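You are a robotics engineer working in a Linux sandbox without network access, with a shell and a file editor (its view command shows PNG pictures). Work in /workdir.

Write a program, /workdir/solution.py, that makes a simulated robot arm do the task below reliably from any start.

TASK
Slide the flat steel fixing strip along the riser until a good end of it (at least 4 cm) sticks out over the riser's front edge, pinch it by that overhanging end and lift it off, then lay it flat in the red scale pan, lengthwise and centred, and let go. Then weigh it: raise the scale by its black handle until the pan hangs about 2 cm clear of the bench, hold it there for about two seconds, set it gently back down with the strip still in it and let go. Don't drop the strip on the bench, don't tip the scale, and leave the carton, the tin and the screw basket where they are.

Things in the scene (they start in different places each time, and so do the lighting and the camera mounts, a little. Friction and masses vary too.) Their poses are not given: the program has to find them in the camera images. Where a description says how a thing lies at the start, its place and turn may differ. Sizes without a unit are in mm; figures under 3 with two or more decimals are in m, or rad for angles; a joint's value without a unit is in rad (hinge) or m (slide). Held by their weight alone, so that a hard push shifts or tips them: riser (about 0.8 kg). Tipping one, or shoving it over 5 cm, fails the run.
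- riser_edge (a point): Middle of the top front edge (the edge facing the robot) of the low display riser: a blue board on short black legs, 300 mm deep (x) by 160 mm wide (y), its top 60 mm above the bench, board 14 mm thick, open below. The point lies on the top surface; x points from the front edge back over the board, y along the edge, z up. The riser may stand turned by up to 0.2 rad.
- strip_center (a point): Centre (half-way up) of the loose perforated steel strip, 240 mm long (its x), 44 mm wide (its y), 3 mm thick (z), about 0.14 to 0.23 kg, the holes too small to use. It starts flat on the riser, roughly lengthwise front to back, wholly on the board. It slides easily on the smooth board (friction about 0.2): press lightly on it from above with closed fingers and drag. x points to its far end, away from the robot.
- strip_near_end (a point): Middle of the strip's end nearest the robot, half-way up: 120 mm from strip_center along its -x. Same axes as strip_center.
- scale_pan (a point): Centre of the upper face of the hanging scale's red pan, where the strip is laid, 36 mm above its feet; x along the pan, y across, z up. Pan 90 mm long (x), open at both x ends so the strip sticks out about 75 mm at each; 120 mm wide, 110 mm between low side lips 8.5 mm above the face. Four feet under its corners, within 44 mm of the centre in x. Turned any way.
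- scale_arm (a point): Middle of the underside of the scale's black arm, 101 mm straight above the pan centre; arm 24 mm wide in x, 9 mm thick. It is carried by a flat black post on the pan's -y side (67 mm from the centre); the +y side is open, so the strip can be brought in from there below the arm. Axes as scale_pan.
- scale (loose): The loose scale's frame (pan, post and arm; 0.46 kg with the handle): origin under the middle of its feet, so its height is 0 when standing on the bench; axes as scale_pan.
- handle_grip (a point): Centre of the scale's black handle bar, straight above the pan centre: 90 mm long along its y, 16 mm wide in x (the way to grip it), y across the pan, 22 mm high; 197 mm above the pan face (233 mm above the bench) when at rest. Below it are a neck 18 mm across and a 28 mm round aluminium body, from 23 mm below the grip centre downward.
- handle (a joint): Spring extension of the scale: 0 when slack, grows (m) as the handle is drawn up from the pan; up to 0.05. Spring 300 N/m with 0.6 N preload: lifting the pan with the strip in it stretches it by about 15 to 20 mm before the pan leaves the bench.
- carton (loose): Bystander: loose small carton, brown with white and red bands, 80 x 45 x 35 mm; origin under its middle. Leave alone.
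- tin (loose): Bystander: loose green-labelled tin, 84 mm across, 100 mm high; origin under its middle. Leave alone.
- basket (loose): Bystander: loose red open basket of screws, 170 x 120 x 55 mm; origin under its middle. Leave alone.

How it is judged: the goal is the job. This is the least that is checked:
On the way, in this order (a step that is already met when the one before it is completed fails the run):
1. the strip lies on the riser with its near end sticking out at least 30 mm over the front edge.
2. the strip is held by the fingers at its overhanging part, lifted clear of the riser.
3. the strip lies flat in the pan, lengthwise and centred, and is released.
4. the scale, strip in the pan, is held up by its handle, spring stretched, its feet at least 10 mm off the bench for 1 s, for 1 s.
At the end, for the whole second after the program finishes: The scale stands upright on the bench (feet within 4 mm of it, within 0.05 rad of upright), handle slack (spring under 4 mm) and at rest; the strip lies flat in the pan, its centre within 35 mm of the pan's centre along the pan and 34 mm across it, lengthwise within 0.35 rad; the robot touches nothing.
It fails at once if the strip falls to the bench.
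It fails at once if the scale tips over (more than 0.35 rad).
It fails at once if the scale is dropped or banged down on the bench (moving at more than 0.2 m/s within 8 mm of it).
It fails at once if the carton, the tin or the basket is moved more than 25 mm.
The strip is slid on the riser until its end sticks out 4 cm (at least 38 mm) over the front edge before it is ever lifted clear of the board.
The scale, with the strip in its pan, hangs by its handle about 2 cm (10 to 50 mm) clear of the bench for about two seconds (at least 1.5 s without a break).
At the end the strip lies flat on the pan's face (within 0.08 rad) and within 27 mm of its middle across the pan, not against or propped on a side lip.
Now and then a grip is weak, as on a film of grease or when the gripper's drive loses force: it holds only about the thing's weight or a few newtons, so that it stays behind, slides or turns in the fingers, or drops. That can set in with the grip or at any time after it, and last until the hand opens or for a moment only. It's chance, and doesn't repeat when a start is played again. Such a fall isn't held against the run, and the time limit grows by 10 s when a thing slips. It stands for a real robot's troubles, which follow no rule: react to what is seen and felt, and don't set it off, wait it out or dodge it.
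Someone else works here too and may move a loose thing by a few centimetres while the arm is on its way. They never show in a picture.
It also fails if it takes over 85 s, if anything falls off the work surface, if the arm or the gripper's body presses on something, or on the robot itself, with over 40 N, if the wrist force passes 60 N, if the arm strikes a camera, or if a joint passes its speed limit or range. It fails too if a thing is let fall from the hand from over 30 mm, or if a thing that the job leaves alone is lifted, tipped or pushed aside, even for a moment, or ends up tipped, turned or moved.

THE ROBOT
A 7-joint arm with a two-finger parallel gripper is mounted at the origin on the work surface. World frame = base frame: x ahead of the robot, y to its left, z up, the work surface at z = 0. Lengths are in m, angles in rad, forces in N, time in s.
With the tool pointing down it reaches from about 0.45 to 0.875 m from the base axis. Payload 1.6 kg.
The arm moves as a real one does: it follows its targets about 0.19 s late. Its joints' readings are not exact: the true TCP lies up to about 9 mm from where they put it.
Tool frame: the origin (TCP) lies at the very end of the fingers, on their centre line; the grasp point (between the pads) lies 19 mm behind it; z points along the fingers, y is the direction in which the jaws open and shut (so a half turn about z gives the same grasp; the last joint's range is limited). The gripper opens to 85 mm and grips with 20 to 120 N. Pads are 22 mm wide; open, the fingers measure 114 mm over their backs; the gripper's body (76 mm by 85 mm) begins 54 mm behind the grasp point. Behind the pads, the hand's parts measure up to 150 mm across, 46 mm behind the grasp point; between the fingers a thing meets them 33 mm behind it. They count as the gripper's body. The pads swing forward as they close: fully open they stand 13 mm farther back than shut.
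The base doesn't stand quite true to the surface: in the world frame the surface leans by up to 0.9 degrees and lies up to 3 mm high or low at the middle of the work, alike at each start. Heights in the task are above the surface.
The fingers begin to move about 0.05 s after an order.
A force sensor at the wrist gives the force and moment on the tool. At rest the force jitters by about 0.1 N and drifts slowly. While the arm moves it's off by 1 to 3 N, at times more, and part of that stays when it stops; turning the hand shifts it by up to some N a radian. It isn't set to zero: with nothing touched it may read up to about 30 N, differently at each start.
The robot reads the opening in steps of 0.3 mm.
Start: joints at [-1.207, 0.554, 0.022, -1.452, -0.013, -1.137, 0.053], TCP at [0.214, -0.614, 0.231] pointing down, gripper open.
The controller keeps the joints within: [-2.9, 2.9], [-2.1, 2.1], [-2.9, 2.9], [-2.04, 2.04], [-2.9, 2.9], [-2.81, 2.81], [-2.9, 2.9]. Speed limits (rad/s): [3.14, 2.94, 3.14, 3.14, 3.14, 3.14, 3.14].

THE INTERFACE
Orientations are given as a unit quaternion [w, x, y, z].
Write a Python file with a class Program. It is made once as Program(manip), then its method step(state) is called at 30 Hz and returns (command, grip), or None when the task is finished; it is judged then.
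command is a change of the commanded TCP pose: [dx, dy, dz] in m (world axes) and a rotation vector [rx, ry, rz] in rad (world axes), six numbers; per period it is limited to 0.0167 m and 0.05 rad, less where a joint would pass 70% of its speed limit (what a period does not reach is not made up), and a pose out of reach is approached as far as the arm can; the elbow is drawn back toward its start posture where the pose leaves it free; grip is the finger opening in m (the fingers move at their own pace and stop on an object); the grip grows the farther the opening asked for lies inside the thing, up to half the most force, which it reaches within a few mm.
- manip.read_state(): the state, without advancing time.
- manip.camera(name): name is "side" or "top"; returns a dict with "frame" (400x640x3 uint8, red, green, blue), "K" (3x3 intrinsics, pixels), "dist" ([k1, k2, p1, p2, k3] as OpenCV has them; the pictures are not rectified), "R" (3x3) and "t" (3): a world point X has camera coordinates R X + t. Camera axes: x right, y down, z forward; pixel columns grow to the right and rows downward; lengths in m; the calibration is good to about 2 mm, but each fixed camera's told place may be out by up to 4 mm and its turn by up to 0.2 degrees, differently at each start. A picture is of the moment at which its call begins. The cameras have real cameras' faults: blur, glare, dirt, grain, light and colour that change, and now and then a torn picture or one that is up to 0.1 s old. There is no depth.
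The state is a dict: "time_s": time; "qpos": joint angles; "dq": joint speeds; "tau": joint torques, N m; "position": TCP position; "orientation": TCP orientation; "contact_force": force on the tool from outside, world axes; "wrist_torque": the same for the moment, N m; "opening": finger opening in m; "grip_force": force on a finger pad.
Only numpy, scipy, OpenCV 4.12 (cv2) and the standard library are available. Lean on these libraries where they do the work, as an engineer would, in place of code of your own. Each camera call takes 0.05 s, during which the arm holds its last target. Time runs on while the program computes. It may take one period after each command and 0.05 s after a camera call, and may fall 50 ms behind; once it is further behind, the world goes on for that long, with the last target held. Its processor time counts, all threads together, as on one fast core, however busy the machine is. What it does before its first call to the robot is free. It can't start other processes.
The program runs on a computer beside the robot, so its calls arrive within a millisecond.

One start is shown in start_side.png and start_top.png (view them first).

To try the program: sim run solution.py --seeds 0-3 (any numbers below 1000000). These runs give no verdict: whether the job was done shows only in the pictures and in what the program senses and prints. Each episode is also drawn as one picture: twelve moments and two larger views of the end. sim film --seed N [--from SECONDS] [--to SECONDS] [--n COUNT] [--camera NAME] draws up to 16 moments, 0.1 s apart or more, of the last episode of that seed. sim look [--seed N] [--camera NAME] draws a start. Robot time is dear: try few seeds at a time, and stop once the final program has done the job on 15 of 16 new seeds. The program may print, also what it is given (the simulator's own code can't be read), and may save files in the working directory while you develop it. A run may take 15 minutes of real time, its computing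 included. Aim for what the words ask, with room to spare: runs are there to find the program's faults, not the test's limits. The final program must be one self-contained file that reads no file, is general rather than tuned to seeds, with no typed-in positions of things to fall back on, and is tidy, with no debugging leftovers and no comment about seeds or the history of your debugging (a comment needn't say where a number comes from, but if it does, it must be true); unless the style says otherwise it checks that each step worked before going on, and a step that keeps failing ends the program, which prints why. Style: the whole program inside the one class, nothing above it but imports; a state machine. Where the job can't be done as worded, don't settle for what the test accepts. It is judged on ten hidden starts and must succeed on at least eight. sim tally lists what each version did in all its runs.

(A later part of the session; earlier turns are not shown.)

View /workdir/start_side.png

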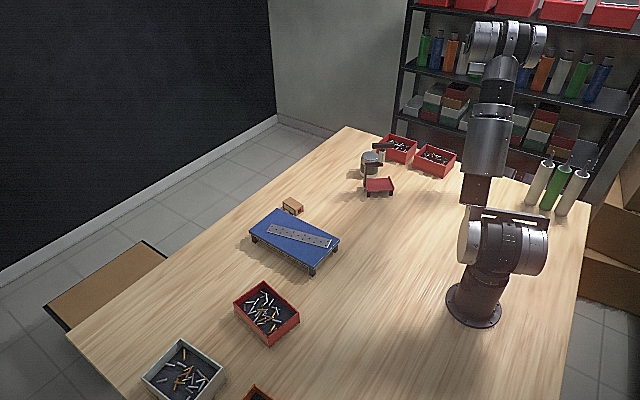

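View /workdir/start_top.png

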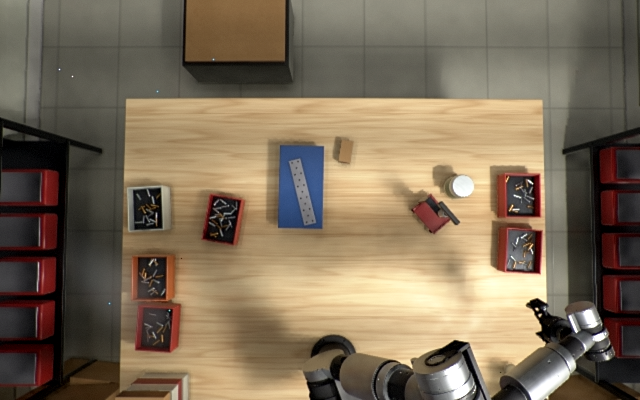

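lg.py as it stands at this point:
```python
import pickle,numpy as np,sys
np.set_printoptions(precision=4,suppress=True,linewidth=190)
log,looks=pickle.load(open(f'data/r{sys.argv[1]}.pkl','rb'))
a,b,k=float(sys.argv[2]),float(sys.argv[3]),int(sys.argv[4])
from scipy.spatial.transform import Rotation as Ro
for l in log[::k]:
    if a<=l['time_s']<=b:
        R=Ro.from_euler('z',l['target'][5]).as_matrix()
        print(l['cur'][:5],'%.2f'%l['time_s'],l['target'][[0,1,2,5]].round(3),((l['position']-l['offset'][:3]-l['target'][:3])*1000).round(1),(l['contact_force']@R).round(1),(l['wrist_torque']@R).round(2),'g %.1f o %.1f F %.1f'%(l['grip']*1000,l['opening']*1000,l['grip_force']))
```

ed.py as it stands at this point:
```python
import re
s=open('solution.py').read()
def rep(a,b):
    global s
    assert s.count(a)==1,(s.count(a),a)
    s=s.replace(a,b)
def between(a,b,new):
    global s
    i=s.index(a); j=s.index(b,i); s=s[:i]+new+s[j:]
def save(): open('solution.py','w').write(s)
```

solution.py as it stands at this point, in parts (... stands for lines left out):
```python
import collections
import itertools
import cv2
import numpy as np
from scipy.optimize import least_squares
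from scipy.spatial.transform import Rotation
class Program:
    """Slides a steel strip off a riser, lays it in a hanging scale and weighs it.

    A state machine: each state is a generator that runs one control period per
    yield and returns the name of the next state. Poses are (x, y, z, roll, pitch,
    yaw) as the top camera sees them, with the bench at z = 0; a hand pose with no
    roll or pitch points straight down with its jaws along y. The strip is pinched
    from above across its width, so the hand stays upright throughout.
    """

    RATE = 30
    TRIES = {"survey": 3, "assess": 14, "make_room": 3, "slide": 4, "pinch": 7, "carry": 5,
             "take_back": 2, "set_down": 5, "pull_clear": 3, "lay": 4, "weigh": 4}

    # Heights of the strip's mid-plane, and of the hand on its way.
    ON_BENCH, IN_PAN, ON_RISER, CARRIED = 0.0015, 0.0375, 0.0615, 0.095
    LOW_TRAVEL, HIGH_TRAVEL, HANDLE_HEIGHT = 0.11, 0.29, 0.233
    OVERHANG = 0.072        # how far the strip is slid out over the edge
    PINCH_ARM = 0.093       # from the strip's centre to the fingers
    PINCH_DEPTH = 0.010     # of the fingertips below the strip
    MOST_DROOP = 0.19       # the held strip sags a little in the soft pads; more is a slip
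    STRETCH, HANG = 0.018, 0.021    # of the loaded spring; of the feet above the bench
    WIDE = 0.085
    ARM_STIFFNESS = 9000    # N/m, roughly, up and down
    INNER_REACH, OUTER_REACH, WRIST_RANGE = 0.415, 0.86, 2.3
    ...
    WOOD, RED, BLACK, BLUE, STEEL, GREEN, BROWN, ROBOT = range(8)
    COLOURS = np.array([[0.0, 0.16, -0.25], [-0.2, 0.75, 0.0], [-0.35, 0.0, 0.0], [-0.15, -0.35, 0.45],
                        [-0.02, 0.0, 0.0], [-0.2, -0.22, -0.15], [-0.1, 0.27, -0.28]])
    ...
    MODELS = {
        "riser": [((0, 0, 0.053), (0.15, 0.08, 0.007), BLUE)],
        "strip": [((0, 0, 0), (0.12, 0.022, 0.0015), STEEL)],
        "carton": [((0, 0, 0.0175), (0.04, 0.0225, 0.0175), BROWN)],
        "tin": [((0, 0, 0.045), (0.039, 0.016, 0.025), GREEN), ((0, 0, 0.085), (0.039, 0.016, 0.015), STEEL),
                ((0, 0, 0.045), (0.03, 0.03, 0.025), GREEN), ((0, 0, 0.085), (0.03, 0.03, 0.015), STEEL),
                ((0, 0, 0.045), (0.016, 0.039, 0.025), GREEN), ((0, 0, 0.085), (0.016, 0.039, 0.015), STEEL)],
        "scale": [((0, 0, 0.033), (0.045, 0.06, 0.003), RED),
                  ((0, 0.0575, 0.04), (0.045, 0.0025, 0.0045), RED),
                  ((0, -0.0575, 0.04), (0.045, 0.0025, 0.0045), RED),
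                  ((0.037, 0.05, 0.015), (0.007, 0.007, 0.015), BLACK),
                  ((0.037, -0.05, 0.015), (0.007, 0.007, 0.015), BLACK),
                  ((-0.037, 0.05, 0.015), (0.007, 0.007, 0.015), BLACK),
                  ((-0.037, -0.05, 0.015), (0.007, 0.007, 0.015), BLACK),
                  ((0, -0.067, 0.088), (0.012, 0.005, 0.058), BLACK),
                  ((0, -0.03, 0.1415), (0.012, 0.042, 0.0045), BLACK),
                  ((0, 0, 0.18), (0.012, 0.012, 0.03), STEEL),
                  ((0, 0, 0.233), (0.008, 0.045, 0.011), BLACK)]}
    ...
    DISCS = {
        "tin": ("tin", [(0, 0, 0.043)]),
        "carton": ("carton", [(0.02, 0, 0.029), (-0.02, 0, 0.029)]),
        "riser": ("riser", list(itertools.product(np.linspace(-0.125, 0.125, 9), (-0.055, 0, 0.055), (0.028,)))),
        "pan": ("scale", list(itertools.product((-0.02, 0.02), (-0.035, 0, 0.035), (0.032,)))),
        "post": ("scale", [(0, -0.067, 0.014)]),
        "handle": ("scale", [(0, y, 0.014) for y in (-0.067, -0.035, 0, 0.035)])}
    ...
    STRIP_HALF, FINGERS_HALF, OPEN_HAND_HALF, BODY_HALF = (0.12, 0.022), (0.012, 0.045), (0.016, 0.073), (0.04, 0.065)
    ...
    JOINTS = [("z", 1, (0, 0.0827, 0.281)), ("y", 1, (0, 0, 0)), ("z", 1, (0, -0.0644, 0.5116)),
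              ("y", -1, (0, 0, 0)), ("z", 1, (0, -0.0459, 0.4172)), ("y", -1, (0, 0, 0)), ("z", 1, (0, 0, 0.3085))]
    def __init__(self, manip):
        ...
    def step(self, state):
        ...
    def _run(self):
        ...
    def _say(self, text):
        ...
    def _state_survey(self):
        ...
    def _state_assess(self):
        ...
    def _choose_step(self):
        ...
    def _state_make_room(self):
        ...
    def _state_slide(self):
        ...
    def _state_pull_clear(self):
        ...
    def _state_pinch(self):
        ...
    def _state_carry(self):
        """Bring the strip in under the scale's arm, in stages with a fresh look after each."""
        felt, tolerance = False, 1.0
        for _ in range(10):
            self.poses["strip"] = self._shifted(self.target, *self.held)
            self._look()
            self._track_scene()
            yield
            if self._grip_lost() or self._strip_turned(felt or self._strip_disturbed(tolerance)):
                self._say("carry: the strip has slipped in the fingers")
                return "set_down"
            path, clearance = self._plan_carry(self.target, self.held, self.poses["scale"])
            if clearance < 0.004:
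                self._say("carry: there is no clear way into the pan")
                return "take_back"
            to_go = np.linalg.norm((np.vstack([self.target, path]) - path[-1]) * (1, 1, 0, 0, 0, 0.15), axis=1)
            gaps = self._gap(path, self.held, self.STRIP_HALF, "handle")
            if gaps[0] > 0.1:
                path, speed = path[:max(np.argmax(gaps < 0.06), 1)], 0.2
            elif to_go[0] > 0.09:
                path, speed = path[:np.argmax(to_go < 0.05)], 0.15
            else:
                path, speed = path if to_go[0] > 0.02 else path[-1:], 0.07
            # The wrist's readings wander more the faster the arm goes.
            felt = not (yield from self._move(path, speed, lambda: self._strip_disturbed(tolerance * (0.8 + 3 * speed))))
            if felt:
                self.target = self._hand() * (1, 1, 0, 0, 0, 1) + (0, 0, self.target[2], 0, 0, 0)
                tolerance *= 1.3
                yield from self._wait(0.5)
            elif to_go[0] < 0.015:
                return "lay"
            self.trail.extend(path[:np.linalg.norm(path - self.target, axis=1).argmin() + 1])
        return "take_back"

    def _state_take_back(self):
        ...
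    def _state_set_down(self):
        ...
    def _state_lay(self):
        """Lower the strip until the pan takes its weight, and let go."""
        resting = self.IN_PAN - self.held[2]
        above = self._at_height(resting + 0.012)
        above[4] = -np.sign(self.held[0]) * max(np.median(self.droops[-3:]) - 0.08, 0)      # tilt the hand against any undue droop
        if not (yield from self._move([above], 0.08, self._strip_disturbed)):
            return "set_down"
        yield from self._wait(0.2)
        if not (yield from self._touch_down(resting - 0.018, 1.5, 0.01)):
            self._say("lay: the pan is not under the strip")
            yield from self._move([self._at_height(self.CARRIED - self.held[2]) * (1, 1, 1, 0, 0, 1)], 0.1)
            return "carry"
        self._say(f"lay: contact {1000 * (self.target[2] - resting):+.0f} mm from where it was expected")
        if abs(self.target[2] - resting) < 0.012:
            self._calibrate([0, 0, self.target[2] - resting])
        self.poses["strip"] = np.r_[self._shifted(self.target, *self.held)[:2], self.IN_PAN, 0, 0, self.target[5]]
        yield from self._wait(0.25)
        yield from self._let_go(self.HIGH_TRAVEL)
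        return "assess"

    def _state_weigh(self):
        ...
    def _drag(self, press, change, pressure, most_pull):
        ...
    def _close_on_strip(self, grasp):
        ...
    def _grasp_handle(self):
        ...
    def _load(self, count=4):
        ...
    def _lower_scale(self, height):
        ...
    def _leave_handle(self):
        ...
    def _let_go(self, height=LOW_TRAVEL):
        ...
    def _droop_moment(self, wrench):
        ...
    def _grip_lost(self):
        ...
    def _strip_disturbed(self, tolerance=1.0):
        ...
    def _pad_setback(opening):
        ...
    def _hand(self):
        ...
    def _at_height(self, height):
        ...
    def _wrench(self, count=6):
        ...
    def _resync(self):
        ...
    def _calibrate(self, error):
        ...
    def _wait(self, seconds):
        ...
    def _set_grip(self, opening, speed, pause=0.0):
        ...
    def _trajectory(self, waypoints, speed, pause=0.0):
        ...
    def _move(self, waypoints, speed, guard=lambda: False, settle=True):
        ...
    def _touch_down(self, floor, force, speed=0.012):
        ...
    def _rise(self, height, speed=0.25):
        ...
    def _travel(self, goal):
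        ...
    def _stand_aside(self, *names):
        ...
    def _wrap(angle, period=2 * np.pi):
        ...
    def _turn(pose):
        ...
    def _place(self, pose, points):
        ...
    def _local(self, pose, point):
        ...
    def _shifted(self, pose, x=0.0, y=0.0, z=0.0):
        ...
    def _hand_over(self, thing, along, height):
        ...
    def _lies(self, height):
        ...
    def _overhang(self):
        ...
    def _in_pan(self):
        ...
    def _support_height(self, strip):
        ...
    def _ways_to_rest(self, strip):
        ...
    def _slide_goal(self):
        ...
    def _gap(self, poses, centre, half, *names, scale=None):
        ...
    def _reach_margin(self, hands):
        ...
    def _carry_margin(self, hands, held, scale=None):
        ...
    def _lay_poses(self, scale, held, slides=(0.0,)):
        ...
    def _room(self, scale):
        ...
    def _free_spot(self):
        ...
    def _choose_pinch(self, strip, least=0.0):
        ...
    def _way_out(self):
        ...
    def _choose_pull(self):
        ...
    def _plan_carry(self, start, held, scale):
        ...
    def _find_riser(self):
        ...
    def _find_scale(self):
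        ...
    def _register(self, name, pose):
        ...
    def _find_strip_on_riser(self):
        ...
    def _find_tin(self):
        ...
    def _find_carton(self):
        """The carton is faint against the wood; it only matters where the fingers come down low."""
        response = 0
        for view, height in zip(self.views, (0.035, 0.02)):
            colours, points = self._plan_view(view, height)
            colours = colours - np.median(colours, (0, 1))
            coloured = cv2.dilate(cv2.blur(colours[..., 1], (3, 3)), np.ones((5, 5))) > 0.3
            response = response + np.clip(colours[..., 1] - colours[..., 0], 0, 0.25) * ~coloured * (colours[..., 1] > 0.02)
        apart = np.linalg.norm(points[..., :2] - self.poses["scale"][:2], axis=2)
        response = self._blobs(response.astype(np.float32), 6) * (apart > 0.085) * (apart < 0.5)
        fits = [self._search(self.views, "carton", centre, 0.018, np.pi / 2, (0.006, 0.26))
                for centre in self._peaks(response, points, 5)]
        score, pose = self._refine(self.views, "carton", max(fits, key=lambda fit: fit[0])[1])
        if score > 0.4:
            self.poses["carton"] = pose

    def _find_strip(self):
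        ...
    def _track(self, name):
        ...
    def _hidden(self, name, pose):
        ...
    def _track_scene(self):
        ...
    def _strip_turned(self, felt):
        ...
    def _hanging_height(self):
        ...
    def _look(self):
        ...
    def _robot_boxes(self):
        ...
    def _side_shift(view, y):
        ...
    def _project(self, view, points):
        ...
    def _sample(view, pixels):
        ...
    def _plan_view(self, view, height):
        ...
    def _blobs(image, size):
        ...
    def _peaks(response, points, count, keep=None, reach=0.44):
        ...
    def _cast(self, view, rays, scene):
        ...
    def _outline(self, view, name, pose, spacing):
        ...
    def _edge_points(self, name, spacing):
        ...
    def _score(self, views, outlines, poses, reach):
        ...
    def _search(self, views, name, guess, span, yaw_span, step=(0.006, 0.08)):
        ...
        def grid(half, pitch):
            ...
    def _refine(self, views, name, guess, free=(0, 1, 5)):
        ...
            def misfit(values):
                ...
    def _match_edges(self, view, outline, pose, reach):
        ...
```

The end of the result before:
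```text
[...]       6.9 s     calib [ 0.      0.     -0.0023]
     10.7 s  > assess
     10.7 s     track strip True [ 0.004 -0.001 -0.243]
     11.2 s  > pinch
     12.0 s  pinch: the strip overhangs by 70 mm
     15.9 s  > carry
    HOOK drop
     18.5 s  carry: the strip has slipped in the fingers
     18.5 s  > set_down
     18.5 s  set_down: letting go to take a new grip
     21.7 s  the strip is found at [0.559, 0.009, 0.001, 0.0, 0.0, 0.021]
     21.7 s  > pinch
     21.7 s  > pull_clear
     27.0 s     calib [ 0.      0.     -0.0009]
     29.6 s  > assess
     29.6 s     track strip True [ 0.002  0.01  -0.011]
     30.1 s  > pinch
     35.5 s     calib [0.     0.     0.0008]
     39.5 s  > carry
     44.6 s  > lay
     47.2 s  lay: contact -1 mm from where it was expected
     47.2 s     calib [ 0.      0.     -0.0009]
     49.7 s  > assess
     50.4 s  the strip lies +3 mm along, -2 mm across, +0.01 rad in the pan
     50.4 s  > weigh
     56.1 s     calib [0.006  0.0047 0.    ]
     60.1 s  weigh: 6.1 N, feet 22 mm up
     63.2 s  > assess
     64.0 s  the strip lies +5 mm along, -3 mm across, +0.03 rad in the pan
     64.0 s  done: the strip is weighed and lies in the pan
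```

```bash
cd /workdir && python3 lg.py 4 35.2 38 2; python3 lg.py 4 26.8 29.4 3
```

```text
pinch 35.26 [ 0.43  -0.017 -0.013  0.162] [-0.  -0.   1.9] [-5.  -0.2 -2. ] [-0.01  0.15 -0.03] g 85.0 o 85.1 F 0.0
pinch 35.33 [ 0.43  -0.017 -0.013  0.162] [-0.  -0.   1.9] [-5.2 -0.6 -2.5] [-0.    0.13 -0.02] g 85.0 o 85.1 F 0.0
pinch 35.39 [ 0.43  -0.017 -0.014  0.162] [-0.  -0.   1.9] [-5.5 -0.5 -2.1] [-0.01  0.13 -0.01] g 85.0 o 85.1 F 0.0
pinch 35.46 [ 0.43  -0.017 -0.014  0.162] [-0.  -0.   1.9] [-5.1 -0.5 -1.9] [ 0.01  0.14 -0.04] g 85.0 o 85.1 F 0.1
pinch 35.52 [ 0.43  -0.017 -0.013  0.162] [-0.   0.  -0.1] [-6.   1.4 18.1] [ 1.26  0.27 -0.01] g 85.0 o 85.1 F 10.2
pinch 35.59 [ 0.43  -0.017 -0.013  0.162] [ 0.   0.  -0.5] [-6.8  0.5 18.4] [1.1  0.39 0.03] g 85.0 o 85.1 F 10.4
pinch 35.66 [ 0.43  -0.017 -0.013  0.162] [-0.   0.1 -1.1] [-6.4  0.2 18. ] [0.98 0.31 0.02] g 85.0 o 85.1 F 10.1
pinch 35.73 [ 0.43  -0.017 -0.012  0.162] [-0.  -0.  -1.7] [-4.5  1.3 12.9] [ 0.97 -0.01 -0.07] g 85.0 o 85.1 F 7.7
pinch 35.79 [ 0.43  -0.017 -0.011  0.162] [-0.1 -0.1 -2.3] [-3.   1.9  8.2] [ 0.87 -0.25 -0.13] g 85.0 o 85.1 F 5.2
pinch 35.86 [ 0.43  -0.017 -0.011  0.162] [-0.2 -0.1 -2.9] [-2.8  1.1  1.9] [ 0.46 -0.3  -0.14] g 84.8 o 85.1 F 2.0
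pinch 35.92 [ 0.43  -0.017 -0.01   0.162] [-0.4 -0.1 -3.4] [-5.4 -0.4 -2.3] [ 0.02  0.15 -0.03] g 84.3 o 84.8 F 0.0
pinch 35.99 [ 0.43  -0.017 -0.009  0.162] [-0.7 -0.4 -3.4] [-5.1 -0.6 -2.2] [-0.02  0.13 -0.02] g 82.7 o 84.3 F 0.0
pinch 36.06 [ 0.43  -0.017 -0.009  0.162] [-0.8 -0.5 -3.2] [-4.9 -0.2 -2.4] [ 0.02  0.14 -0.02] g 80.5 o 82.9 F 0.0
pinch 36.12 [ 0.43  -0.017 -0.008  0.162] [-0.9 -0.5 -2.9] [-5.1  0.  -2.5] [ 0.03  0.11 -0.03] g 77.9 o 80.8 F 0.0
pinch 36.19 [ 0.43  -0.017 -0.007  0.162] [-0.9 -0.3 -2.6] [-4.8 -0.2 -2.7] [ 0.01  0.13 -0.04] g 75.4 o 78.3 F 0.0
pinch 36.26 [ 0.43  -0.017 -0.007  0.162] [-0.9 -0.2 -2.5] [-5.  -0.1 -2.3] [ 0.03  0.13 -0.02] g 72.9 o 75.9 F 0.0
pinch 36.33 [ 0.43  -0.017 -0.006  0.162] [-0.7 -0.1 -2.4] [-5.1 -0.1 -2.3] [ 0.02  0.13 -0.04] g 70.4 o 73.4 F 0.0
pinch 36.39 [ 0.43  -0.017 -0.005  0.162] [-0.5 -0.  -2.3] [-5.2 -0.3 -2.4] [ 0.02  0.15 -0.04] g 67.8 o 70.7 F 0.0
pinch 36.46 [ 0.43  -0.017 -0.005  0.162] [-0.3 -0.  -2.2] [-5.1 -0.5 -2.6] [ 0.    0.13 -0.03] g 65.3 o 68.3 F 0.0
pinch 36.52 [ 0.43  -0.017 -0.004  0.162] [-0.2  0.  -2.2] [-5.5 -0.2 -2.5] [ 0.    0.13 -0.03] g 62.6 o 65.9 F 0.0
pinch 36.59 [ 0.43  -0.017 -0.003  0.162] [-0.2  0.  -2.1] [-5.3 -0.4 -2.3] [ 0.02  0.13 -0.03] g 59.8 o 63.1 F 0.0
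pinch 36.66 [ 0.43  -0.017 -0.003  0.162] [-0.2  0.  -2. ] [-5.2 -0.4 -2.1] [ 0.01  0.15 -0.03] g 56.8 o 60.4 F 0.0
pinch 36.73 [ 0.43  -0.017 -0.002  0.162] [-0.2  0.1 -1.6] [-5.1 -0.4 -2.6] [-0.    0.14 -0.02] g 53.5 o 57.5 F 0.0
pinch 36.79 [ 0.43  -0.017 -0.002  0.162] [-0.1  0.1 -1. ] [-5.2 -0.4 -2.3] [-0.    0.14 -0.02] g 50.2 o 54.2 F 0.0
pinch 36.86 [ 0.43  -0.017 -0.002  0.162] [-0.1  0.1 -0.5] [-5.2 -0.6 -2.6] [-0.    0.13 -0.03] g 47.4 o 50.9 F 0.0
pinch 36.92 [ 0.43  -0.017 -0.002  0.162] [-0.1  0.1 -0.2] [-5.1 -0.5 -2.6] [ 0.01  0.14 -0.03] g 45.5 o 48.0 F 0.0
pinch 36.99 [ 0.43  -0.017 -0.002  0.162] [-0.   0.  -0.1] [-4.9 -0.5 -2.6] [ 0.01  0.13 -0.03] g 44.6 o 45.8 F 0.0
pinch 37.06 [ 0.43  -0.017 -0.002  0.162] [-0.1  0.  -0. ] [-5.  -0.2 -2.7] [ 0.04  0.13 -0.02] g 38.1 o 44.7 F 0.1
pinch 37.12 [ 0.43  -0.017 -0.002  0.162] [-0.   0.   0.3] [-7.4  3.  23.5] [0.72 0.57 0.07] g 31.5 o 40.9 F 58.5
pinch 37.19 [ 0.43  -0.017 -0.002  0.162] [ 0.1 -0.   0.6] [-5.4 -0.2  1.7] [-0.01  0.22  0.03] g 25.0 o 40.4 F 59.7
pinch 37.26 [ 0.43  -0.017 -0.002  0.162] [ 0.1 -0.   0.6] [-5.7 -0.1  2.3] [-0.01  0.24  0.01] g 25.0 o 40.4 F 59.7
pinch 37.33 [ 0.43  -0.017 -0.002  0.162] [ 0.1 -0.   0.6] [-5.6 -0.1  2.2] [0.01 0.26 0.04] g 25.0 o 40.4 F 59.7
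pinch 37.39 [ 0.43  -0.017 -0.002  0.162] [ 0.1 -0.   0.6] [-5.6 -0.1  2.2] [-0.    0.25  0.02] g 25.0 o 40.4 F 59.7
pinch 37.46 [ 0.43  -0.017 -0.002  0.162] [ 0.1 -0.   0.6] [-5.9  0.1  2.1] [0.01 0.26 0.03] g 25.0 o 40.4 F 59.7
pinch 37.52 [ 0.43  -0.017 -0.002  0.162] [ 0.1 -0.   0.2] [-5.7  0.2  2.3] [-0.01  0.26  0.01] g 25.0 o 40.4 F 59.7
pinch 37.59 [ 0.429 -0.017  0.     0.162] [ 0.3  0.3 -1.8] [-5.9  0.4  2.3] [0.06 0.28 0.01] g 25.0 o 40.4 F 59.7
pinch 37.66 [ 0.428 -0.019  0.003  0.162] [ 1.8  1.9 -4.3] [-5.6 -0.1  0.5] [-0.04  0.23  0.01] g 25.0 o 40.4 F 59.8
pinch 37.73 [ 0.425 -0.022  0.004  0.162] [ 4.4  4.8 -5.2] [-4.   0.  -3.9] [0.04 0.07 0.01] g 25.0 o 40.4 F 60.3
pinch 37.79 [ 0.422 -0.025  0.005  0.162] [ 6.4  7.4 -4.8] [-4.8 -0.4 -4.1] [0.01 0.13 0.  ] g 25.0 o 40.4 F 60.3
pinch 37.86 [ 0.421 -0.028  0.007  0.162] [ 7.6  8.4 -4.6] [-5.9 -0.1 -3.1] [ 0.06  0.17 -0.01] g 25.0 o 40.4 F 60.3
pinch 37.92 [ 0.42  -0.028  0.011  0.162] [ 6.6  6.4 -6.4] [-5.9 -0.2 -3.7] [ 0.01  0.2  -0.02] g 25.0 o 40.4 F 60.3
pinch 37.99 [ 0.42  -0.028  0.016  0.162] [ 4.4  3.4 -9.3] [-5.4 -0.6 -4.2] [-0.    0.23 -0.03] g 25.0 o 40.4 F 60.3
pull_ 26.84 [ 0.479  0.008  0.002 -1.55 ] [-0.1 -0.   2.4] [-0.3 -7.7 -2.1] [-0.21 -0.01  0.08] g 0.0 o 0.0 F 0.0
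pull_ 26.94 [ 0.479  0.008  0.001 -1.55 ] [-0.1 -0.   2.4] [-0.4 -7.8 -2.3] [-0.24 -0.01  0.08] g 0.0 o 0.0 F 0.0
pull_ 27.04 [ 0.479  0.008  0.002 -1.55 ] [0.  0.  1.2] [-1.6 -9.7 15.1] [-0.63  0.3   0.07] g 0.0 o 0.0 F 8.5
pull_ 27.14 [ 0.476  0.006  0.002 -1.541] [2.4 1.3 1.2] [ -3.8 -10.5  24.5] [-0.74  0.64  0.08] g 0.0 o 0.0 F 13.1
pull_ 27.24 [ 0.471  0.003  0.002 -1.52 ] [8.2 4.3 1.1] [ -4.3 -10.5  30.2] [-0.75  0.79  0.05] g 0.0 o 0.0 F 16.0
pull_ 27.34 [ 0.464  0.     0.002 -1.498] [14.3  7.5  1.1] [-7.4 -3.5 25.8] [0.51 1.32 0.02] g 0.0 o -0.0 F 13.8
pull_ 27.44 [ 0.458 -0.003  0.002 -1.475] [17.9  7.8  1. ] [-2.5 -1.9 17.2] [0.93 0.38 0.08] g 0.0 o -0.0 F 10.1
pull_ 27.54 [ 0.452 -0.006  0.002 -1.453] [17.1  7.   0.9] [-1.8 -4.1  9.6] [0.45 0.15 0.06] g 0.0 o -0.0 F 5.8
pull_ 27.64 [ 0.446 -0.01   0.002 -1.431] [16.6  6.6  0.9] [-0.7 -5.5  7.9] [0.41 0.15 0.07] g 0.0 o -0.0 F 5.1
pull_ 27.74 [ 0.441 -0.012  0.002 -1.412] [15.4  5.9  0.8] [-1.3 -4.2  9.3] [0.46 0.14 0.06] g 0.0 o -0.0 F 5.4
pull_ 27.84 [ 0.439 -0.013  0.002 -1.407] [10.6  3.2  0.7] [-1.  -3.9 10.8] [0.51 0.19 0.06] g 0.0 o -0.0 F 6.2
pull_ 27.94 [ 0.439 -0.013  0.002 -1.407] [6.4 0.3 0.6] [-1.7 -3.4 13.1] [0.63 0.25 0.07] g 0.0 o -0.0 F 7.5
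pull_ 28.04 [ 0.439 -0.013  0.002 -1.407] [ 4.7 -0.7  0.4] [-1.1 -3.5 11. ] [0.6  0.1  0.06] g 0.0 o -0.0 F 6.8
pull_ 28.14 [ 0.439 -0.013  0.002 -1.407] [ 3.7 -0.9  0.4] [-0.8 -4.1  7.9] [ 0.43 -0.03  0.03] g 0.0 o -0.0 F 5.2
pull_ 28.24 [ 0.439 -0.013  0.004 -1.407] [ 3.  -0.9 -1.6] [-0.4 -4.5  6. ] [ 0.34 -0.05  0.05] g 0.0 o -0.0 F 4.3
pull_ 28.34 [ 0.439 -0.013  0.009 -1.407] [ 2.  -0.7 -6.1] [ 0.2 -6.   0.7] [ 0.   -0.07  0.07] g 0.0 o -0.0 F 1.4
pull_ 28.44 [ 0.439 -0.013  0.013 -1.407] [-0.4 -0.1 -9.4] [-1.2 -7.1 -2.6] [-0.22  0.01  0.05] g 0.0 o 0.0 F 0.0
pull_ 28.54 [ 0.439 -0.013  0.014 -1.407] [-1.3 -0.4 -6.9] [-1.2 -7.4 -2.5] [-0.21  0.    0.05] g 0.0 o 0.0 F 0.0
pull_ 28.64 [ 0.439 -0.013  0.015 -1.407] [-1.2 -0.3 -3.3] [-0.9 -7.8 -1.2] [-0.22  0.02  0.06] g 0.0 o 0.0 F 0.0
pull_ 28.74 [ 0.439 -0.013  0.019 -1.407] [-0.5  0.  -5.8] [-0.4 -7.2 -2.2] [-0.2   0.01  0.07] g 0.0 o 0.0 F 0.0
pull_ 28.84 [ 0.439 -0.013  0.034 -1.407] [ -0.6   0.2 -18.5] [-0.9 -7.4 -2.8] [-0.22 -0.01  0.07] g 0.0 o 0.0 F 0.0
pull_ 28.94 [ 0.439 -0.013  0.056 -1.407] [ -1.1   0.  -35.3] [-1.4 -7.6 -2.3] [-0.23  0.02  0.04] g 0.0 o 0.0 F 0.0
pull_ 29.04 [ 0.439 -0.013  0.08  -1.407] [ -0.9  -0.3 -45.8] [-1.3 -8.  -2.4] [-0.2   0.01  0.05] g 0.0 o 0.0 F 0.0
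pull_ 29.14 [ 0.439 -0.013  0.099 -1.407] [ -0.2  -0.2 -44.3] [-1.8 -7.3 -2.7] [-0.19 -0.01  0.07] g 0.0 o 0.0 F 0.0
pull_ 29.24 [ 0.439 -0.013  0.108 -1.407] [  0.6  -0.  -31.2] [ 0.6 -7.7 -3.4] [-0.2  -0.    0.05] g 0.0 o 0.0 F 0.0
pull_ 29.34 [ 0.439 -0.013  0.11  -1.407] [  1.1   0.2 -15. ] [-0.4 -8.2 -1.6] [-0.23  0.01  0.07] g 0.0 o 0.0 F 0.0
```

```bash
cd /workdir && awk 'length>120{print FILENAME": "FNR": "length}' solution.py; python3 -m pyflakes solution.py; python3 - <<'E'
import re
s=open('solution.py').read()
for n in re.findall(r'def (\w+)',s):
    if len(re.findall(r'\b'+n+r'\b',s))<2 and not n.startswith('_state_'): print('unused',n)
for n in set(re.findall(r'\b[A-Z][A-Z_]{2,}\b',s)):
    if len(re.findall(r'\b'+n+r'\b',s))<2: print('const',n)
for n in set(re.findall(r'self\.(\w+)',s)):
    if len(re.findall(r'\b'+n+r'\b',s))<2: print('attr',n)
E
wc -l solution.py
```

```text
solution.py: 277: 121
solution.py: 316: 131
solution.py: 875: 124
unused __init__
const TCP
const BORDER_REPLICATE
const INTER_LINEAR
1137 solution.py
```

```bash
cd /workdir && python3 - <<'E'
from ed import *
rep('''            felt = not (yield from self._move(path, speed, lambda: self._strip_disturbed(tolerance * (0.8 + 3 * speed))))
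''','''            allowance = tolerance * (0.8 + 3 * speed)
            felt = not (yield from self._move(path, speed, lambda: self._strip_disturbed(allowance)))
''')
rep('''        above[4] = -np.sign(self.held[0]) * max(np.median(self.droops[-3:]) - 0.08, 0)      # tilt the hand against any undue droop
''','''        # Tilt the hand against any undue droop.
        above[4] = -np.sign(self.held[0]) * max(np.median(self.droops[-3:]) - 0.08, 0)
''')
rep('''            response = response + np.clip(colours[..., 1] - colours[..., 0], 0, 0.25) * ~coloured * (colours[..., 1] > 0.02)
''','''            brown = ~coloured & (colours[..., 1] > 0.02)
            response = response + np.clip(colours[..., 1] - colours[..., 0], 0, 0.25) * brown
''')
rep('''    from above across its width, so the hand stays upright throughout.
''','''    from above across its width, so it comes into the pan level under an upright hand.
''')
save()
E
sim run solution.py --seeds 100-103
```

```text
seed 100: ran (43.98 s, 2.28 s of it while the program computed)
  peaks (forces smoothed over 0.04 s; joint_speed as a share of its limit): {'wrist_N': 10.33, 'joint_speed': 0.42}
  printed:
     11.8 s  pinch: the strip overhangs by 64 mm
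     25.6 s  lay: contact -1 mm from where it was expected
     28.6 s  the strip lies +0 mm along, +0 mm across, +0.03 rad in the pan
     38.5 s  weigh: 6.4 N, feet 21 mm up
     42.7 s  the strip lies -2 mm along, +4 mm across, +0.06 rad in the pan
     42.7 s  done: the strip is weighed and lies in the pan
seed 101: ran (43.76 s, 2.73 s of it while the program computed)
  peaks (forces smoothed over 0.04 s; joint_speed as a share of its limit): {'wrist_N': 10.31, 'joint_speed': 0.41}
  printed:
     11.1 s  pinch: the strip overhangs by 69 mm
     26.0 s  lay: contact -3 mm from where it was expected
     29.1 s  the strip lies +0 mm along, +1 mm across, +0.00 rad in the pan
     38.8 s  weigh: 6.6 N, feet 21 mm up
     42.5 s  the strip lies +0 mm along, +1 mm across, +0.04 rad in the pan
     42.5 s  done: the strip is weighed and lies in the pan
seed 102: ran (53.73 s, 2.86 s of it while the program computed)
  peaks (forces smoothed over 0.04 s; joint_speed as a share of its limit): {'wrist_N': 14.3, 'joint_speed': 0.4}; upsets: ['scale was moved 26 mm at 4.4 s']
  printed:
      0.9 s  make_room: moving the scale to [0.496, -0.308, 1.735]
     22.0 s  pinch: the strip overhangs by 72 mm
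     35.7 s  lay: contact -3 mm from where it was expected
     38.8 s  the strip lies +4 mm along, -6 mm across, -0.05 rad in the pan
     48.7 s  weigh: 6.0 N, feet 24 mm up
     52.4 s  the strip lies +5 mm along, -7 mm across, -0.06 rad in the pan
     52.4 s  done: the strip is weighed and lies in the pan
seed 103: ran (47.88 s, 2.88 s of it while the program computed)
  peaks (forces smoothed over 0.04 s; joint_speed as a share of its limit): {'wrist_N': 12.23, 'joint_speed': 0.41}; upsets: ['scale was moved 18 mm at 24.1 s']
  printed:
     11.6 s  pinch: the strip overhangs by 68 mm
     30.8 s  lay: contact -3 mm from where it was expected
     33.8 s  the strip lies +4 mm along, -6 mm across, +0.03 rad in the pan
     42.9 s  weigh: 6.5 N, feet 21 mm up
     46.6 s  the strip lies +1 mm along, -2 mm across, +0.01 rad in the pan
     46.6 s  done: the strip is weighed and lies in the pan
seed 100 drawn, picture: /workdir/pics/film_56_100.png
seed 101 drawn, picture: /workdir/pics/film_56_101.png
seed 102 drawn, picture: /workdir/pics/film_56_102.png
seed 103 drawn, picture: /workdir/pics/film_56_103.png
4 run
```

View /workdir/pics/film_56_102.png

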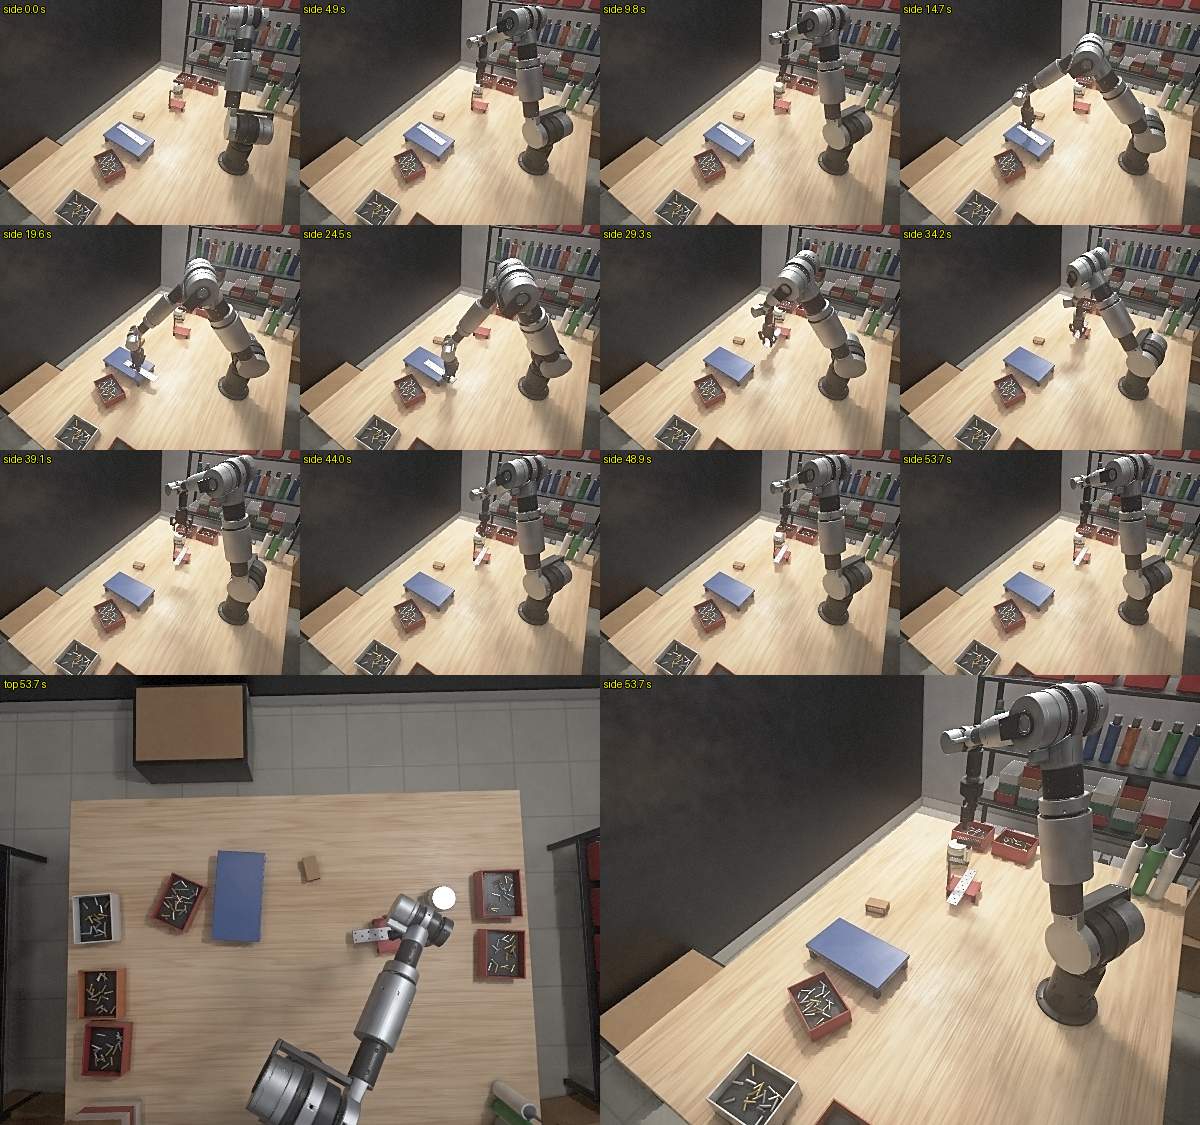

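```bash
cd /workdir && sim run solution.py --seeds 104-107
```

```text
seed 104: ran (42.37 s, 2.67 s of it while the program computed)
  peaks (forces smoothed over 0.04 s; joint_speed as a share of its limit): {'wrist_N': 9.72, 'joint_speed': 0.39}
  printed:
     11.1 s  pinch: the strip overhangs by 69 mm
     24.4 s  lay: contact -3 mm from where it was expected
     27.5 s  the strip lies -4 mm along, +1 mm across, +0.01 rad in the pan
     37.3 s  weigh: 6.7 N, feet 21 mm up
     41.1 s  the strip lies -7 mm along, +3 mm across, -0.01 rad in the pan
     41.1 s  done: the strip is weighed and lies in the pan
seed 105: ran (54.64 s, 3.61 s of it while the program computed)
  peaks (forces smoothed over 0.04 s; joint_speed as a share of its limit): {'wrist_N': 9.19, 'joint_speed': 0.4}; upsets: ['scale was moved 29 mm at 27.5 s']
  printed:
     11.3 s  pinch: the strip overhangs by 71 mm
     14.1 s  pinch: the strip did not come along
     14.1 s  set_down: letting go to take a new grip
     17.1 s  the strip is found at [0.501, 0.293, 0.062, 0.0, 0.0, 0.042]
     19.6 s  pinch: the strip overhangs by 71 mm
     34.5 s  lay: contact -4 mm from where it was expected
     37.7 s  the strip lies +1 mm along, +6 mm across, -0.00 rad in the pan
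     47.0 s  weigh: 6.4 N, feet 15 mm up
     52.6 s  the strip is found at [0.609, -0.191, 0.038, 0.0, 0.0, 0.917]
     53.3 s  the strip lies +1 mm along, -0 mm across, -0.04 rad in the pan
     53.3 s  done: the strip is weighed and lies in the pan
seed 106: ran (58.43 s, 2.67 s of it while the program computed)
  peaks (forces smoothed over 0.04 s; joint_speed as a share of its limit): {'wrist_N': 10.33, 'joint_speed': 0.42}
  printed:
      0.7 s  make_room: moving the scale to [0.506, -0.286, 2.768]
     23.4 s  pinch: the strip overhangs by 66 mm
     40.1 s  lay: contact -3 mm from where it was expected
     43.1 s  the strip lies -2 mm along, +3 mm across, +0.02 rad in the pan
     52.7 s  weigh: 6.1 N, feet 22 mm up
     57.1 s  the strip lies -1 mm along, +3 mm across, +0.02 rad in the pan
     57.1 s  done: the strip is weighed and lies in the pan
seed 107: ran (41.17 s, 1.9 s of it while the program computed)
  peaks (forces smoothed over 0.04 s; joint_speed as a share of its limit): {'wrist_N': 9.28, 'joint_speed': 0.41}
  printed:
     10.8 s  pinch: the strip overhangs by 66 mm
     23.4 s  lay: contact -2 mm from where it was expected
     26.4 s  the strip lies -9 mm along, -2 mm across, +0.11 rad in the pan
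     36.2 s  weigh: 6.4 N, feet 23 mm up
     39.9 s  the strip lies -8 mm along, -2 mm across, +0.07 rad in the pan
     39.9 s  done: the strip is weighed and lies in the pan
seed 104 drawn, picture: /workdir/pics/film_60_104.png
seed 105 drawn, picture: /workdir/pics/film_60_105.png
seed 106 drawn, picture: /workdir/pics/film_60_106.png
seed 107 drawn, picture: /workdir/pics/film_60_107.png
4 run
```

```bash
cd /workdir && sim film --seed 105 --from 12.5 --to 15.5 --n 8 --camera side; sim tally | tail -3
```

View /workdir/pics/film_60_105.png

```text
picture: /workdir/pics/part_4_105.png
version 18, run.py: 1 runs, on seeds 4; peak wrist force 35 N, highest fall 24 mm, largest shift of a thing to be left alone 0 mm
version 19, run.py: 1 runs, on seeds 4; peak wrist force 33 N, highest fall 32 mm, largest shift of a thing to be left alone 0 mm
version 20, solution.py as it stands: 8 runs, on seeds 100-107; peak wrist force 14 N, highest fall 0 mm, largest shift of a thing to be left alone 0 mm
```

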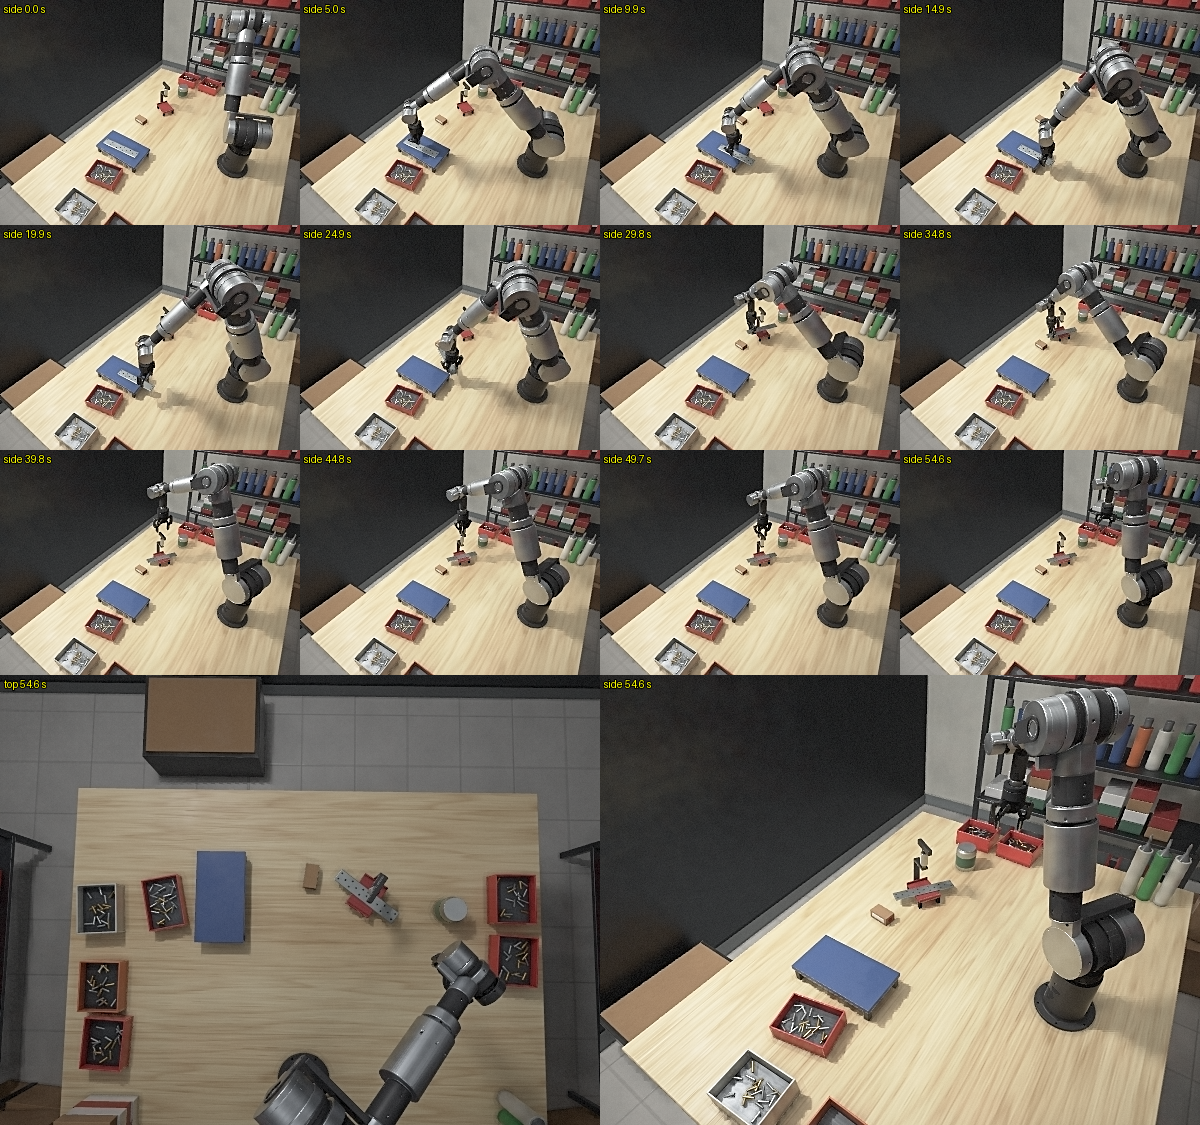

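```bash
cd /workdir && sim run solution.py --seeds 108-111
```

```text
seed 108: ran (42.43 s, 2.49 s of it while the program computed)
  peaks (forces smoothed over 0.04 s; joint_speed as a share of its limit): {'wrist_N': 9.84, 'joint_speed': 0.42}; upsets: ['scale was moved 27 mm at 17.0 s']
  printed:
     11.3 s  pinch: the strip overhangs by 69 mm
     24.6 s  lay: contact -2 mm from where it was expected
     27.7 s  the strip lies +2 mm along, -2 mm across, +0.05 rad in the pan
     37.5 s  weigh: 6.5 N, feet 23 mm up
     41.1 s  the strip lies -1 mm along, -4 mm across, +0.06 rad in the pan
     41.1 s  done: the strip is weighed and lies in the pan
seed 109: ran (43.39 s, 2.62 s of it while the program computed)
  peaks (forces smoothed over 0.04 s; joint_speed as a share of its limit): {'wrist_N': 9.5, 'joint_speed': 0.38}
  printed:
     11.0 s  pinch: the strip overhangs by 71 mm
     25.3 s  lay: contact -2 mm from where it was expected
     28.5 s  the strip lies -2 mm along, +7 mm across, +0.03 rad in the pan
     37.7 s  weigh: 6.7 N, feet 19 mm up
     42.1 s  the strip lies -1 mm along, +6 mm across, -0.00 rad in the pan
     42.1 s  done: the strip is weighed and lies in the pan
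seed 110: ran (42.03 s, 1.89 s of it while the program computed)
  peaks (forces smoothed over 0.04 s; joint_speed as a share of its limit): {'wrist_N': 10.33, 'joint_speed': 0.4}
  printed:
     11.1 s  pinch: the strip overhangs by 71 mm
     24.3 s  lay: contact +7 mm from where it was expected
     27.4 s  the strip lies -2 mm along, -4 mm across, -0.02 rad in the pan
     37.1 s  weigh: 6.0 N, feet 21 mm up
     40.7 s  the strip lies -2 mm along, -4 mm across, -0.01 rad in the pan
     40.7 s  done: the strip is weighed and lies in the pan
seed 111: ran (46.7 s, 2.97 s of it while the program computed)
  peaks (forces smoothed over 0.04 s; joint_speed as a share of its limit): {'wrist_N': 12.49, 'joint_speed': 0.42}
  printed:
     11.5 s  pinch: the strip overhangs by 66 mm
     28.7 s  lay: contact -4 mm from where it was expected
     31.9 s  the strip lies +0 mm along, -6 mm across, +0.05 rad in the pan
     41.7 s  weigh: 6.7 N, feet 19 mm up
     45.4 s  the strip lies +1 mm along, -4 mm across, +0.04 rad in the pan
     45.4 s  done: the strip is weighed and lies in the pan
seed 108 drawn, picture: /workdir/pics/film_64_108.png
seed 109 drawn, picture: /workdir/pics/film_64_109.png
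seed 110 drawn, picture: /workdir/pics/film_64_110.png
seed 111 drawn, picture: /workdir/pics/film_64_111.png
4 run
```

```bash
cd /workdir && sim run solution.py --seeds 112-115; sim tally | tail -1
```

```text
seed 112: ran (57.0 s, 1.83 s of it while the program computed)
  peaks (forces smoothed over 0.04 s; joint_speed as a share of its limit): {'wrist_N': 9.17, 'joint_speed': 0.41}
  printed:
     11.2 s  make_room: moving the scale to [0.508, -0.307, 1.33]
     25.9 s  pinch: the strip overhangs by 75 mm
     39.9 s  lay: contact -5 mm from where it was expected
     42.9 s  the strip lies +2 mm along, -2 mm across, +0.03 rad in the pan
     52.0 s  weigh: 6.4 N, feet 23 mm up
     55.7 s  the strip lies -0 mm along, -2 mm across, +0.01 rad in the pan
     55.7 s  done: the strip is weighed and lies in the pan
seed 113: ran (42.53 s, 1.67 s of it while the program computed)
  peaks (forces smoothed over 0.04 s; joint_speed as a share of its limit): {'wrist_N': 9.24, 'joint_speed': 0.38}
  printed:
     11.4 s  pinch: the strip overhangs by 75 mm
     25.6 s  lay: contact -3 mm from where it was expected
     28.5 s  the strip lies -0 mm along, +1 mm across, +0.00 rad in the pan
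     37.6 s  weigh: 6.6 N, feet 24 mm up
     41.2 s  the strip lies +0 mm along, +0 mm across, +0.02 rad in the pan
     41.2 s  done: the strip is weighed and lies in the pan
seed 114: ran (45.49 s, 1.93 s of it while the program computed)
  peaks (forces smoothed over 0.04 s; joint_speed as a share of its limit): {'wrist_N': 12.4, 'joint_speed': 0.4}
  printed:
     12.1 s  pinch: the strip overhangs by 66 mm
     27.6 s  lay: contact -3 mm from where it was expected
     30.7 s  the strip lies +1 mm along, -1 mm across, +0.07 rad in the pan
     40.4 s  weigh: 6.3 N, feet 24 mm up
     44.2 s  the strip lies -0 mm along, -0 mm across, +0.13 rad in the pan
     44.2 s  done: the strip is weighed and lies in the pan
seed 115: ran (42.32 s, 1.62 s of it while the program computed)
  peaks (forces smoothed over 0.04 s; joint_speed as a share of its limit): {'wrist_N': 10.04, 'joint_speed': 0.39}
  printed:
     11.2 s  pinch: the strip overhangs by 70 mm
     24.7 s  lay: contact -4 mm from where it was expected
     27.8 s  the strip lies +2 mm along, -1 mm across, +0.01 rad in the pan
     37.4 s  weigh: 6.7 N, feet 22 mm up
     41.0 s  the strip lies +3 mm along, +0 mm across, +0.03 rad in the pan
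     41.0 s  done: the strip is weighed and lies in the pan
seed 112 drawn, picture: /workdir/pics/film_68_112.png
seed 113 drawn, picture: /workdir/pics/film_68_113.png
seed 114 drawn, picture: /workdir/pics/film_68_114.png
seed 115 drawn, picture: /workdir/pics/film_68_115.png
4 run
version 20, solution.py as it stands: 16 runs, on seeds 100-115; peak wrist force 14 N, highest fall 1 mm, largest shift of a thing to be left alone 0 mm
```

```bash
cd /workdir && python3 - <<'E'
import cv2,glob,numpy as np
tiles=[]
for s in range(100,116):
    im=cv2.imread(glob.glob(f'pics/film_*_{s}.png')[0])
    a=im[830:1010,260:530]; b=im[800:980,830:1030]
    t=np.hstack([a,b]); cv2.putText(t,str(s),(3,14),0,0.5,(0,0,255),2); tiles.append(t)
cv2.imwrite('ends.png',np.vstack([np.hstack(tiles[i:i+4]) for i in range(0,16,4)]))
E
head -9 solution.py; grep -n -i -E "seed|debug|open\(|pickle" solution.py
```

View /workdir/ends.png

```text
import collections
import itertools

import cv2
import numpy as np
from scipy.optimize import least_squares
from scipy.spatial.transform import Rotation
```

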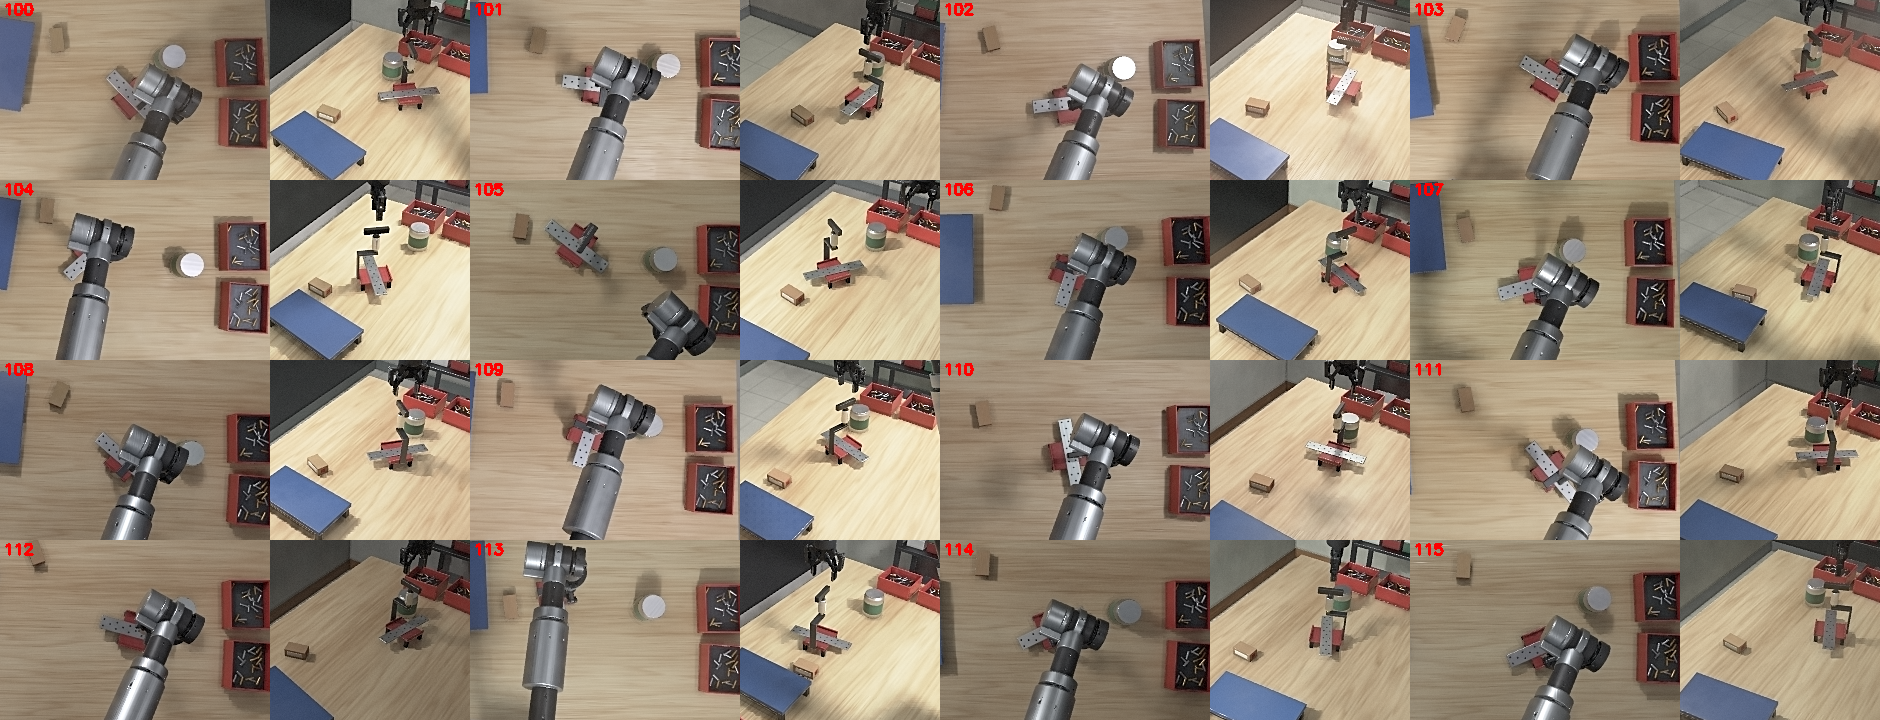

